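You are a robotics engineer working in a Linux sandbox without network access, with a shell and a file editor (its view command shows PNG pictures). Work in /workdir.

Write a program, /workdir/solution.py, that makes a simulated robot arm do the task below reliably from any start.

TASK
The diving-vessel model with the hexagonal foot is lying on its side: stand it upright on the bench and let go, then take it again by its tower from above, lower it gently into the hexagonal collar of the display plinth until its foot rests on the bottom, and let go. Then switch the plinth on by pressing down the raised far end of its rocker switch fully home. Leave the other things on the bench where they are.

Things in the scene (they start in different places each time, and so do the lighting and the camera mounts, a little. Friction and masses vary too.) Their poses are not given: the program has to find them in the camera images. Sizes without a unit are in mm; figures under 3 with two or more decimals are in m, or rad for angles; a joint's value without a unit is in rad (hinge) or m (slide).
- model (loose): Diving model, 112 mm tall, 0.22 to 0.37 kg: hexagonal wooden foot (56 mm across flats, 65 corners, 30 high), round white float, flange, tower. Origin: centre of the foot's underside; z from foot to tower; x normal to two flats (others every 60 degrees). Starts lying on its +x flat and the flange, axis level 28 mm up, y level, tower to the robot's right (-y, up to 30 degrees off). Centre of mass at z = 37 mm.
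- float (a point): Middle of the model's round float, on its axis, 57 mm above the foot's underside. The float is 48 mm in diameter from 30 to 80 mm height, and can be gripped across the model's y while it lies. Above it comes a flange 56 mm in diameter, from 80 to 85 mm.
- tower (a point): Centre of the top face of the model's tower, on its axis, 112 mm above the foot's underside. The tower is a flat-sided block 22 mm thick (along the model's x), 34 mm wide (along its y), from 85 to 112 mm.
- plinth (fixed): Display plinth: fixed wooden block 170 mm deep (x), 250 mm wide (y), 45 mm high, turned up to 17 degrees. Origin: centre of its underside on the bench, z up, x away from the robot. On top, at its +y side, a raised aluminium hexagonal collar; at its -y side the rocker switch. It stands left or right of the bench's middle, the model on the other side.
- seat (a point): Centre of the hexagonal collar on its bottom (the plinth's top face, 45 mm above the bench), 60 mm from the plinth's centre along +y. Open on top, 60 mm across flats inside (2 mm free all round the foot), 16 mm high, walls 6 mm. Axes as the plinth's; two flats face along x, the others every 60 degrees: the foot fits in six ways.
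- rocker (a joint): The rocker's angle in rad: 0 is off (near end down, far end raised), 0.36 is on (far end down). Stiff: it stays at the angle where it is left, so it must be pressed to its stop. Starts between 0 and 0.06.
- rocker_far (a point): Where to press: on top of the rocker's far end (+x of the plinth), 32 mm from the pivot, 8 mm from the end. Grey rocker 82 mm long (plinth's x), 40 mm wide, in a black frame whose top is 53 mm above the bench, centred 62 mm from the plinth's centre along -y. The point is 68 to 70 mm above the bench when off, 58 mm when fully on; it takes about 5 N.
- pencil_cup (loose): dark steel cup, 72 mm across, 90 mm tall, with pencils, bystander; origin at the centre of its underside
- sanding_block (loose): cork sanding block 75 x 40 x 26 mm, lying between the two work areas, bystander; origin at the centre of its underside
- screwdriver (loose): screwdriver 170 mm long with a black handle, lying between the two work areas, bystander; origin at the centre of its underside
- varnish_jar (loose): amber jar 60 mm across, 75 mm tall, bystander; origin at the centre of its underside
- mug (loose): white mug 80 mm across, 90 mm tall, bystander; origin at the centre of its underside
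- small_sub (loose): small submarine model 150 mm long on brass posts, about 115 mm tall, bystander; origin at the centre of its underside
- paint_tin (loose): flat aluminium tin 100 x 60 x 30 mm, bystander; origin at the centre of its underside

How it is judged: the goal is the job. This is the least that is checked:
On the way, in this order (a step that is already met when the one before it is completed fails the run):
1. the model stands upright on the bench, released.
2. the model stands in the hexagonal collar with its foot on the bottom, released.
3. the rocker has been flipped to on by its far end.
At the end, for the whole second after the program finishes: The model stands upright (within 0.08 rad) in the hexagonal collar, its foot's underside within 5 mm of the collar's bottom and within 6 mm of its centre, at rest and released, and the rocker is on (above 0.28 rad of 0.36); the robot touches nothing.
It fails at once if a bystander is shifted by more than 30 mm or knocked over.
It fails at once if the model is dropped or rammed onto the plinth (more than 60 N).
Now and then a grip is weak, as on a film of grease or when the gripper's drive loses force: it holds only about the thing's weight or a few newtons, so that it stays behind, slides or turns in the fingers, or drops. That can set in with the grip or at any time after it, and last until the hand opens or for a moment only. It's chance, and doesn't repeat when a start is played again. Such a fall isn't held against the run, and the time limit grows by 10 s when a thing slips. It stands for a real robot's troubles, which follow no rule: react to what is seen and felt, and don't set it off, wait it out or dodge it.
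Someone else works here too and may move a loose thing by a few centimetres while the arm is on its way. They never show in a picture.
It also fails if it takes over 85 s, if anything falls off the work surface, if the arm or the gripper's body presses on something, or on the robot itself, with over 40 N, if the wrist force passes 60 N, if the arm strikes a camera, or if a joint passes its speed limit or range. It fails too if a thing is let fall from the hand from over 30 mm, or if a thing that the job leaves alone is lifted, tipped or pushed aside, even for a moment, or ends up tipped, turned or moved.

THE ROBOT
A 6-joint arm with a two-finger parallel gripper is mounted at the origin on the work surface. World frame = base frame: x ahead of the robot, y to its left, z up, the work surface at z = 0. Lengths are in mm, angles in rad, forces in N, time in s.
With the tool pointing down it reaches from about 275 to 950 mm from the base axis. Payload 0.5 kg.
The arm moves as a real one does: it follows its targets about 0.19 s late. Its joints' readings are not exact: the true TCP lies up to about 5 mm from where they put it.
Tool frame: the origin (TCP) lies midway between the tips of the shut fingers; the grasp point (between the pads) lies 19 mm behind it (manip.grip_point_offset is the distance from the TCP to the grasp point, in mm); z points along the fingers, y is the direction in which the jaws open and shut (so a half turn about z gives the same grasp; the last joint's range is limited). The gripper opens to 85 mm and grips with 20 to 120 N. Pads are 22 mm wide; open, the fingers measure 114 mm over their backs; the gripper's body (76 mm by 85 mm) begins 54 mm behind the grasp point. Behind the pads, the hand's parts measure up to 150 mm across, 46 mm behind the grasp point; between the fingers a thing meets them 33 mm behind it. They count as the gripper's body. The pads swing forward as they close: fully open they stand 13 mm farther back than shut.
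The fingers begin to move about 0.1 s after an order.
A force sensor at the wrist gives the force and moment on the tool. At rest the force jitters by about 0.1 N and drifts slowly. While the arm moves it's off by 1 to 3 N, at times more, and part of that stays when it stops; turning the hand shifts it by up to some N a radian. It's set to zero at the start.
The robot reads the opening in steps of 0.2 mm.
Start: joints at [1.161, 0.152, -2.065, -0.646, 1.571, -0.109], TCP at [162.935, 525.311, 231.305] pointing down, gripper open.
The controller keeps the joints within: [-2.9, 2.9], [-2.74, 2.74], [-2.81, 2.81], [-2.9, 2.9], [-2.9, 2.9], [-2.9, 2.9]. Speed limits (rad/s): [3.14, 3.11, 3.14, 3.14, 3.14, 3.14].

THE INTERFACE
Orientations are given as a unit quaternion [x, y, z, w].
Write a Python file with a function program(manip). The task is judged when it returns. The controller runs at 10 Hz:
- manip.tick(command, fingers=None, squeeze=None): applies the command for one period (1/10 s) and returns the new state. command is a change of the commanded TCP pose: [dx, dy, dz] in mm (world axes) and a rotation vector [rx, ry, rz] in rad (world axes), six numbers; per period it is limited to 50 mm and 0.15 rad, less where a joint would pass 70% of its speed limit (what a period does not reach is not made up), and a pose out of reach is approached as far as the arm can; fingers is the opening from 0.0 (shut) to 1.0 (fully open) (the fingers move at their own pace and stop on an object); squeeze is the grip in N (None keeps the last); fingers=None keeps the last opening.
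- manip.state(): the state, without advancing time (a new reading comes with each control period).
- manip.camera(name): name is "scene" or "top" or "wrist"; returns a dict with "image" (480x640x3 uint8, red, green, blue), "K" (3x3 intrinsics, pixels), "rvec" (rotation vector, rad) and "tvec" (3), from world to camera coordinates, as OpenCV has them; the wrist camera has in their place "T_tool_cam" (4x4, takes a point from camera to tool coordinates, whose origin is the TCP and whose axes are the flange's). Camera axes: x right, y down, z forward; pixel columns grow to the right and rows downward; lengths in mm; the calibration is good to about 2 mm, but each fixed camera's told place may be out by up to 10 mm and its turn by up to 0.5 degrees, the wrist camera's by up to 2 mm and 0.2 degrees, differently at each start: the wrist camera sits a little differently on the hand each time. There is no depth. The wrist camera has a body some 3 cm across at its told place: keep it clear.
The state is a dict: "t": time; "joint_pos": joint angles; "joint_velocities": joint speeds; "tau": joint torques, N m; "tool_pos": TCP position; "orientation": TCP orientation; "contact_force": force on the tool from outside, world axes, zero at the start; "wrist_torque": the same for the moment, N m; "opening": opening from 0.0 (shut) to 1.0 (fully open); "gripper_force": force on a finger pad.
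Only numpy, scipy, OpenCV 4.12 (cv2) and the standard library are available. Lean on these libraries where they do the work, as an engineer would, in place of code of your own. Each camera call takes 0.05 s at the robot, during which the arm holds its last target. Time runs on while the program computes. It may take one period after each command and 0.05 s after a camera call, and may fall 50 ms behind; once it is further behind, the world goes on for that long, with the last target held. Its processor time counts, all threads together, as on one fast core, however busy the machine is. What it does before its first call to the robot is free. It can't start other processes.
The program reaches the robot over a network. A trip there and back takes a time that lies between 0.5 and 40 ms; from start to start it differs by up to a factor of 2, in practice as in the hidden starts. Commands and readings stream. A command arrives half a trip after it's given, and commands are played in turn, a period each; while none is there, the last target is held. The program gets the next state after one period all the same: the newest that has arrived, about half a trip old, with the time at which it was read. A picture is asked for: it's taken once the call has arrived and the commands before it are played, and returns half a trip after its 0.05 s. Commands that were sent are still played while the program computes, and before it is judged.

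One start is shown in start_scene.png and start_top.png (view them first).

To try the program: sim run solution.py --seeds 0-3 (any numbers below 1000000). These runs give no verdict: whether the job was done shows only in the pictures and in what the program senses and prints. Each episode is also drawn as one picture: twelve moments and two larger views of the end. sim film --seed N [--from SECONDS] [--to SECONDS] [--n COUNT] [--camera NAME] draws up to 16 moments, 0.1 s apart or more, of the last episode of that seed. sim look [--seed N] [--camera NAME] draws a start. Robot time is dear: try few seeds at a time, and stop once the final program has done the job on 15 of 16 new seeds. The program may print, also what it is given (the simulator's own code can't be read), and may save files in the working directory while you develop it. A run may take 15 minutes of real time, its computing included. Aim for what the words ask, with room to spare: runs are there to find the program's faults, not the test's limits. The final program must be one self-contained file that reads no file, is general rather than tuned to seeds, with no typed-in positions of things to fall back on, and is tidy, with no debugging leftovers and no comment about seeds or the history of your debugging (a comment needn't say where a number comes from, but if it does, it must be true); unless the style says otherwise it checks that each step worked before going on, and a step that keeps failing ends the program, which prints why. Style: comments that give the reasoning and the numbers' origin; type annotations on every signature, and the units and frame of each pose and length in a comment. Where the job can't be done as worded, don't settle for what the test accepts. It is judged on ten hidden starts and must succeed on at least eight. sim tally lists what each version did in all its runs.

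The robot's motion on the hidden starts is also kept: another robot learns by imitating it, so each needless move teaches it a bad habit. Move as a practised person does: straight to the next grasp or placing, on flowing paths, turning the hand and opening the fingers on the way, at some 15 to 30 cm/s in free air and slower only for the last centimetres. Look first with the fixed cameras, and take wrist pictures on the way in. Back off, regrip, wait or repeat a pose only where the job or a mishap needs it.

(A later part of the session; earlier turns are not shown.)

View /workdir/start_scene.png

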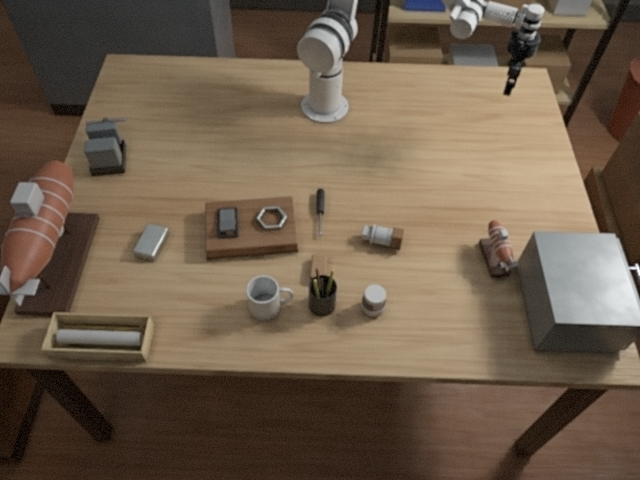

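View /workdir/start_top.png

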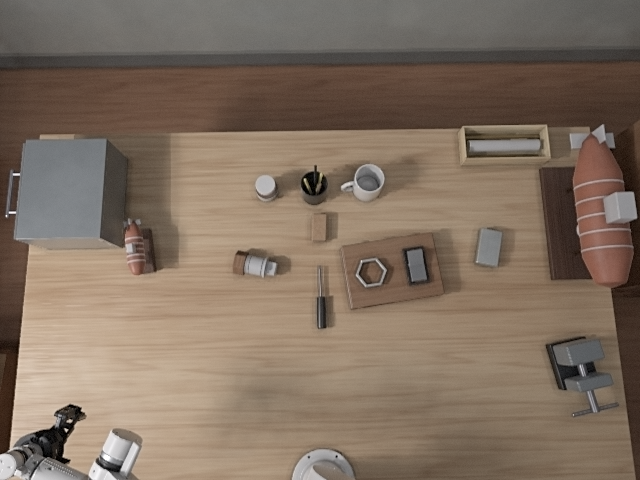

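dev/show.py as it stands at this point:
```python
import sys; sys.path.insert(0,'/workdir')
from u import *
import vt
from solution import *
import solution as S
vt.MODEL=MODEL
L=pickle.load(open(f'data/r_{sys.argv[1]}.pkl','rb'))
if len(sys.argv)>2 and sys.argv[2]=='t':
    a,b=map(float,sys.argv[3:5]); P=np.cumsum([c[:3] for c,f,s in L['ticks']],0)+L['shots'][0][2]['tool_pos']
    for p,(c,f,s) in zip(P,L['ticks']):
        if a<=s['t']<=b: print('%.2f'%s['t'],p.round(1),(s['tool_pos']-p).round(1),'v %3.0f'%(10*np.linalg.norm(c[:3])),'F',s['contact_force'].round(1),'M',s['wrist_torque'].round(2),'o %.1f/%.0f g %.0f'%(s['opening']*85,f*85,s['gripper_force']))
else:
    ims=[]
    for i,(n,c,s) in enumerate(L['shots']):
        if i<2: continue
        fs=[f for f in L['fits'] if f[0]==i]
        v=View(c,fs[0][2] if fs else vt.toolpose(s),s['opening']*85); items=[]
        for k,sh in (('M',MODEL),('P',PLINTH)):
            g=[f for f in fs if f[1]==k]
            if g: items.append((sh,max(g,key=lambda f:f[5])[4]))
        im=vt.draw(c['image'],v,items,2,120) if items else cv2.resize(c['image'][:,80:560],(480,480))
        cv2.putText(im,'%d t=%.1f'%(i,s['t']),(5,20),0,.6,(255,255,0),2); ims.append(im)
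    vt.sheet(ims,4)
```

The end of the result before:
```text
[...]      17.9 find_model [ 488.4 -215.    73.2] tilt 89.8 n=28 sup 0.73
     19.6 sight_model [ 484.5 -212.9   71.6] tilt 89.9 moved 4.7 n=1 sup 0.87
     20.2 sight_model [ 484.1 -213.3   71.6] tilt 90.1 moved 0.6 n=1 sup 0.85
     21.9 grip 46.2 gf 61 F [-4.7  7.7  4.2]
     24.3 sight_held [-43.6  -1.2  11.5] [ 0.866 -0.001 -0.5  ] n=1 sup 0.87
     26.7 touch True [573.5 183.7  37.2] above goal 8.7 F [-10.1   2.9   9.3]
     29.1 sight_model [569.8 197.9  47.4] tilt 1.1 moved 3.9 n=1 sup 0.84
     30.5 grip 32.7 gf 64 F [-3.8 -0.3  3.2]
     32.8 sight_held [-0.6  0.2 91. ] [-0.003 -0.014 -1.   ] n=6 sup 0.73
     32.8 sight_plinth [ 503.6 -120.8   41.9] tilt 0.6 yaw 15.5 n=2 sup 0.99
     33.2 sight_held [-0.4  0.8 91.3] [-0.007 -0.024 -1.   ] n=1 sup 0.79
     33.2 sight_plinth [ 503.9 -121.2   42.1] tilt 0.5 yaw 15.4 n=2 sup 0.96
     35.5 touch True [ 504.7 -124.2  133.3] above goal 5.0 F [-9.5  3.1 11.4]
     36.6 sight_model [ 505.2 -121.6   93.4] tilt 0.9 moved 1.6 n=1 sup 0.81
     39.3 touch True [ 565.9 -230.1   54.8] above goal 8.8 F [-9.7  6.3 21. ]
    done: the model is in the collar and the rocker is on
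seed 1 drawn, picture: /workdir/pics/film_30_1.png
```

```bash
cd /workdir; python3 dev/show.py 43199 t 5.3 6.1;echo; python3 dev/show.py 62598 t 6.1 6.9; echo; python3 dev/show.py 62598 t 14.5 15.1; echo; python3 dev/show.py 68399 t 12.5 13.2; echo; python3 dev/show.py 62598 t 35 38.8;  python3 dev/show.py 62598; cp pics/a.png pics/b.png; python3 dev/show.py 40597
```

View /workdir/pics/a.png

View /workdir/pics/b.png

View /workdir/pics/film_28_5.png

```text
5.39 [591.8 159.5  10.4] [0.9 0.4 1.3] v   0 F [-5.7 -5.3 10.5] M [-0.23  0.93  0.58] o 46.2/0 g 61
5.49 [591.8 159.5  10.4] [0.9 0.5 1.2] v   0 F [-1.  -1.2  0.8] M [-0.29 -0.45 -0.09] o 46.2/0 g 62
5.59 [591.8 159.5  12. ] [ 0.6  0.5 -0.6] v  16 F [-2.  -0.5 -0.7] M [-0.33 -0.31 -0.04] o 47.4/0 g 12
5.69 [591.8 159.5  10.4] [0.6 0.5 1. ] v  16 F [-2.  -0.2 -0.6] M [-0.29 -0.31 -0.04] o 47.5/0 g 8
5.79 [591.8 159.5  10.4] [0.5 0.5 1. ] v   0 F [-1.9 -0.1 -0.7] M [-0.3  -0.31 -0.04] o 47.5/85 g 8
5.89 [591.8 159.5  10.4] [0.4 0.5 0.9] v   0 F [-2.8 -0.5 -0.4] M [-0.3  -0.16  0.03] o 56.9/85 g 0
5.99 [591.8 159.5  10.4] [0.4 0.5 0.9] v   0 F [-2.8 -0.3 -0.3] M [-0.29 -0.16  0.04] o 71.1/85 g 0

6.17 [ 532.7 -226.5    9.9] [0.4 0.3 1. ] v   0 F [-6.8 -0.2 18.5] M [1.07 1.03 0.7 ] o 46.4/0 g 53
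6.27 [ 532.7 -226.5    9.9] [0.6 0.2 1.2] v   0 F [1.8 0.9 3.9] M [-0.05  0.18  0.04] o 46.2/0 g 61
6.37 [ 532.7 -226.5   11.5] [ 0.6  0.2 -0.5] v  16 F [1.6 0.9 4. ] M [-0.06  0.18  0.05] o 46.2/0 g 61
6.47 [ 532.7 -226.5   16.3] [ 0.5  0.3 -5.3] v  47 F [ 3.3  1.3 -0.5] M [-0.35 -0.02 -0.11] o 47.4/0 g 11
6.57 [ 532.7 -226.5    9.9] [-0.1  0.8  0.9] v  63 F [ 3.9  1.3 -0. ] M [-0.38 -0.08 -0.17] o 47.5/0 g 7
6.67 [ 532.7 -226.5    9.9] [-0.3  1.   1.3] v   0 F [3.8 1.  0.6] M [-0.3  -0.1  -0.17] o 47.5/85 g 7
6.77 [ 532.7 -226.5    9.9] [-0.4  1.   1.3] v   0 F [2.9 1.3 0.5] M [-0.26  0.04 -0.06] o 58.2/85 g 0
6.87 [ 532.7 -226.5    9.9] [0.  0.7 1.5] v   0 F [3.1 1.3 0.5] M [-0.27  0.03 -0.08] o 72.2/85 g 0

14.57 [ 532.  -197.6   84.2] [0.6 0.3 1.3] v   0 F [-1.1  4.  12.3] M [ 0.67  1.4  -0.06] o 32.8/0 g 63
14.68 [ 532.  -197.6   84.2] [0.6 0.3 1.3] v   0 F [-1.1  4.  12.2] M [ 0.66  1.4  -0.06] o 32.8/0 g 63
14.78 [ 532.  -197.6   86. ] [ 0.5  0.4 -0.7] v  18 F [2.  2.1 0.3] M [ 0.21  0.34 -0.04] o 33.5/0 g 20
14.88 [ 532.  -197.6   84.2] [0.4 0.4 1.1] v  18 F [2.9 2.1 0.3] M [ 0.12  0.06 -0.04] o 33.8/0 g 7
14.97 [ 532.  -197.6   84.2] [0.4 0.4 1.1] v   0 F [2.9 2.1 0.4] M [ 0.12  0.05 -0.04] o 33.8/62 g 7
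15.07 [ 532.  -197.6   84.2] [0.4 0.4 1.1] v   0 F [3.2 1.9 0.3] M [ 0.07 -0.11 -0.04] o 44.5/62 g 0

12.50 [574.3 193.6  86. ] [0.4 0.6 1.1] v   0 F [-5.3  2.6  2.7] M [-0.1   0.4  -0.07] o 36.4/0 g 1
12.60 [574.3 193.6  86. ] [0.5 0.6 1.2] v   0 F [-5.   2.4  3.2] M [-0.08  0.31 -0.06] o 32.7/0 g 62
12.70 [574.3 193.6  86. ] [0.5 0.6 1.2] v   0 F [-5.2  2.4  3.2] M [-0.07  0.28 -0.06] o 32.7/0 g 62
12.80 [574.3 193.6  87.8] [ 0.4  0.5 -0.8] v  18 F [-3.8  2.6  0.1] M [-0.02  0.09 -0.06] o 33.2/0 g 31
12.90 [574.3 193.6  93.3] [ 0.4  0.6 -6.3] v  55 F [-3.3  2.9 -0.1] M [-0.    0.01 -0.06] o 33.3/0 g 24
13.00 [574.3 193.6  86. ] [-0.5  0.3  0.7] v  73 F [-3.   2.   0.6] M [ 0.04 -0.2  -0.06] o 33.3/0 g 23
13.10 [574.3 193.6  86. ] [-1.1  0.2  0.9] v   0 F [-3.4  2.8 -0.7] M [ 0.03 -0.06 -0.06] o 33.3/62 g 23
13.20 [574.3 193.6  86. ] [-0.6  0.3  1.3] v   0 F [-3.8  2.8  0.7] M [ 0.01  0.02 -0.06] o 44.2/62 g 0

35.10 [602.7 277.4 178.3] [ -2.  -15.9   7. ] v  91 F [ 1.1  2.9 -2.6] M [ 0.18 -0.03 -0.02] o 32.7/0 g 62
35.20 [603.6 280.1 173.8] [ -2.  -10.8   8.5] v  54 F [ 0.2  2.3 -2. ] M [ 0.11 -0.01 -0.03] o 32.7/0 g 62
35.30 [604.8 280.2 169. ] [-2.7 -4.9  9.5] v  49 F [ 0.7  2.3 -3.6] M [ 0.12  0.01 -0.02] o 32.7/0 g 62
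35.40 [606.9 280.2 164.6] [-3.5 -1.7  9.4] v  49 F [-0.6  2.9 -3.1] M [ 0.12 -0.   -0.02] o 32.7/0 g 62
35.50 [609.3 280.3 160.7] [-4.4 -0.6  8.7] v  46 F [ 0.6  2.9 -2.4] M [ 0.09  0.01 -0.03] o 32.7/0 g 62
35.60 [611.3 280.3 157.3] [-4.5  0.1  7.9] v  40 F [ 1.1  2.5 -2.8] M [ 0.08 -0.01 -0.03] o 32.7/0 g 62
35.77 [612.6 280.3 154.4] [-2.7  1.1  4.9] v  31 F [ 1.1  3.2 -2.7] M [ 0.1  -0.   -0.03] o 32.7/0 g 62
35.87 [613.  280.3 152.4] [-2.   1.5  5. ] v  21 F [ 0.4  2.  -2.8] M [ 0.08 -0.01 -0.02] o 32.7/0 g 62
35.97 [613.8 279.4 150.9] [-1.9  2.7  4.5] v  19 F [ 0.6  1.4 -2.8] M [ 0.09 -0.01 -0.02] o 32.7/0 g 62
36.07 [613.8 278.7 149.7] [-1.4  3.3  3.6] v  14 F [ 0.6  2.6 -3. ] M [ 0.1  -0.   -0.02] o 32.7/0 g 62
36.17 [613.8 278.3 148.6] [-0.6  2.9  3.2] v  12 F [ 0.8  2.2 -3.2] M [ 0.08 -0.01 -0.02] o 32.7/0 g 62
36.27 [613.9 278.  147.3] [0.3 2.2 3.7] v  13 F [ 0.8  2.7 -2.3] M [ 0.07 -0.   -0.03] o 32.7/0 g 62
36.37 [613.4 278.1 146. ] [1.6 1.4 4.4] v  14 F [ 0.7  2.3 -2.8] M [ 0.07 -0.01 -0.02] o 32.7/0 g 62
36.47 [612.8 278.2 144.6] [2.8 1.1 5.1] v  15 F [ 0.7  2.3 -2.5] M [ 0.06  0.   -0.02] o 32.7/0 g 62
36.57 [612.2 278.3 143.2] [3.4 1.1 5.5] v  15 F [ 0.7  2.6 -2.6] M [ 0.07 -0.03 -0.02] o 32.7/0 g 62
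36.67 [611.6 278.3 141.9] [3.  0.8 5.1] v  15 F [-0.7  2.7  2.8] M [ 0.03  0.12 -0.03] o 32.7/0 g 63
36.77 [614.7 279.1 147. ] [-0.5 -0.1 -0.9] v  60 F [ 0.6  2.1 -2.8] M [ 0.07  0.06 -0.03] o 32.7/0 g 62
36.87 [614.7 279.1 147.3] [-1.6 -0.5 -3. ] v   4 F [ 0.6  2.5 -3. ] M [ 0.07 -0.02 -0.02] o 32.7/0 g 62
36.97 [614.5 279.2 148.3] [-1.4 -0.6 -4. ] v  10 F [ 0.8  2.2 -3. ] M [ 0.06 -0.01 -0.03] o 32.7/0 g 62
37.07 [614.1 279.3 149.6] [-1.4 -0.8 -5.6] v  13 F [ 1.3  2.7 -3.8] M [ 0.07 -0.02 -0.03] o 32.7/0 g 62
37.17 [613.8 279.5 150.9] [-1.3 -1.  -6.8] v  13 F [ 0.5  2.3 -3.6] M [ 0.07 -0.01 -0.02] o 32.7/0 g 62
37.27 [613.4 279.6 151.8] [-0.3 -0.9 -5.6] v  10 F [-0.3  2.6 -3.1] M [ 0.07 -0.   -0.03] o 32.7/0 g 62
37.37 [613.3 279.7 152. ] [ 0.5 -0.8 -2.8] v   3 F [ 0.5  3.1 -2.5] M [ 0.07 -0.01 -0.03] o 32.7/0 g 62
37.47 [613.3 279.7 152. ] [ 0.7 -0.7 -0.7] v   0 F [ 0.7  2.8 -2.6] M [ 0.07 -0.01 -0.02] o 32.7/0 g 62
37.63 [613.3 279.7 151.9] [ 0.6 -0.8  0.4] v   1 F [ 0.6  2.5 -3.2] M [ 0.06  0.   -0.02] o 32.7/0 g 62
37.73 [613.3 279.6 151.6] [ 0.5 -0.4  0.7] v   3 F [ 0.8  2.7 -2.9] M [ 0.08 -0.01 -0.02] o 32.7/0 g 62
37.83 [613.  279.7 151. ] [ 0.5 -0.1  1.3] v   6 F [ 0.5  2.5 -3. ] M [ 0.07 -0.   -0.02] o 32.7/0 g 62
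37.93 [613.  279.5 150.1] [0.5 0.4 2.2] v   9 F [ 0.5  2.2 -3.3] M [ 0.06 -0.01 -0.02] o 32.7/0 g 62
38.03 [613.1 279.1 149. ] [0.4 0.8 3.3] v  12 F [ 0.4  2.3 -3.4] M [ 0.06  0.   -0.02] o 32.7/0 g 62
38.13 [613.  279.  147.7] [1.1 1.2 5.1] v  13 F [ 0.3  2.  -2.8] M [ 0.06 -0.01 -0.02] o 32.7/0 g 62
38.23 [612.6 278.7 146.4] [2.3 1.8 7.1] v  14 F [ 0.4  2.  -2.7] M [ 0.06  0.   -0.02] o 32.7/0 g 62
38.33 [612.1 278.3 145. ] [3.3 2.4 8.4] v  15 F [ 0.9  2.  -2.6] M [ 0.06 -0.03 -0.01] o 32.7/0 g 62
38.43 [611.5 277.9 143.7] [2.5 2.3 6.8] v  15 F [ 0.9  2.6 -2.7] M [ 0.06  0.   -0.02] o 32.7/0 g 62
38.53 [611.7 277.8 142.3] [0.8 1.8 4.8] v  14 F [-0.2  2.5 -2.6] M [ 0.06  0.02 -0.02] o 32.7/0 g 62
38.63 [612.3 277.8 140.9] [-0.5  1.7  4. ] v  15 F [ 0.5  2.3 -3. ] M [ 0.06  0.01 -0.02] o 32.7/0 g 62
38.73 [612.7 277.7 139.6] [-0.9  1.9  3.8] v  14 F [ 0.4  2.5 -3.1] M [ 0.07  0.   -0.02] o 32.7/0 g 62
```

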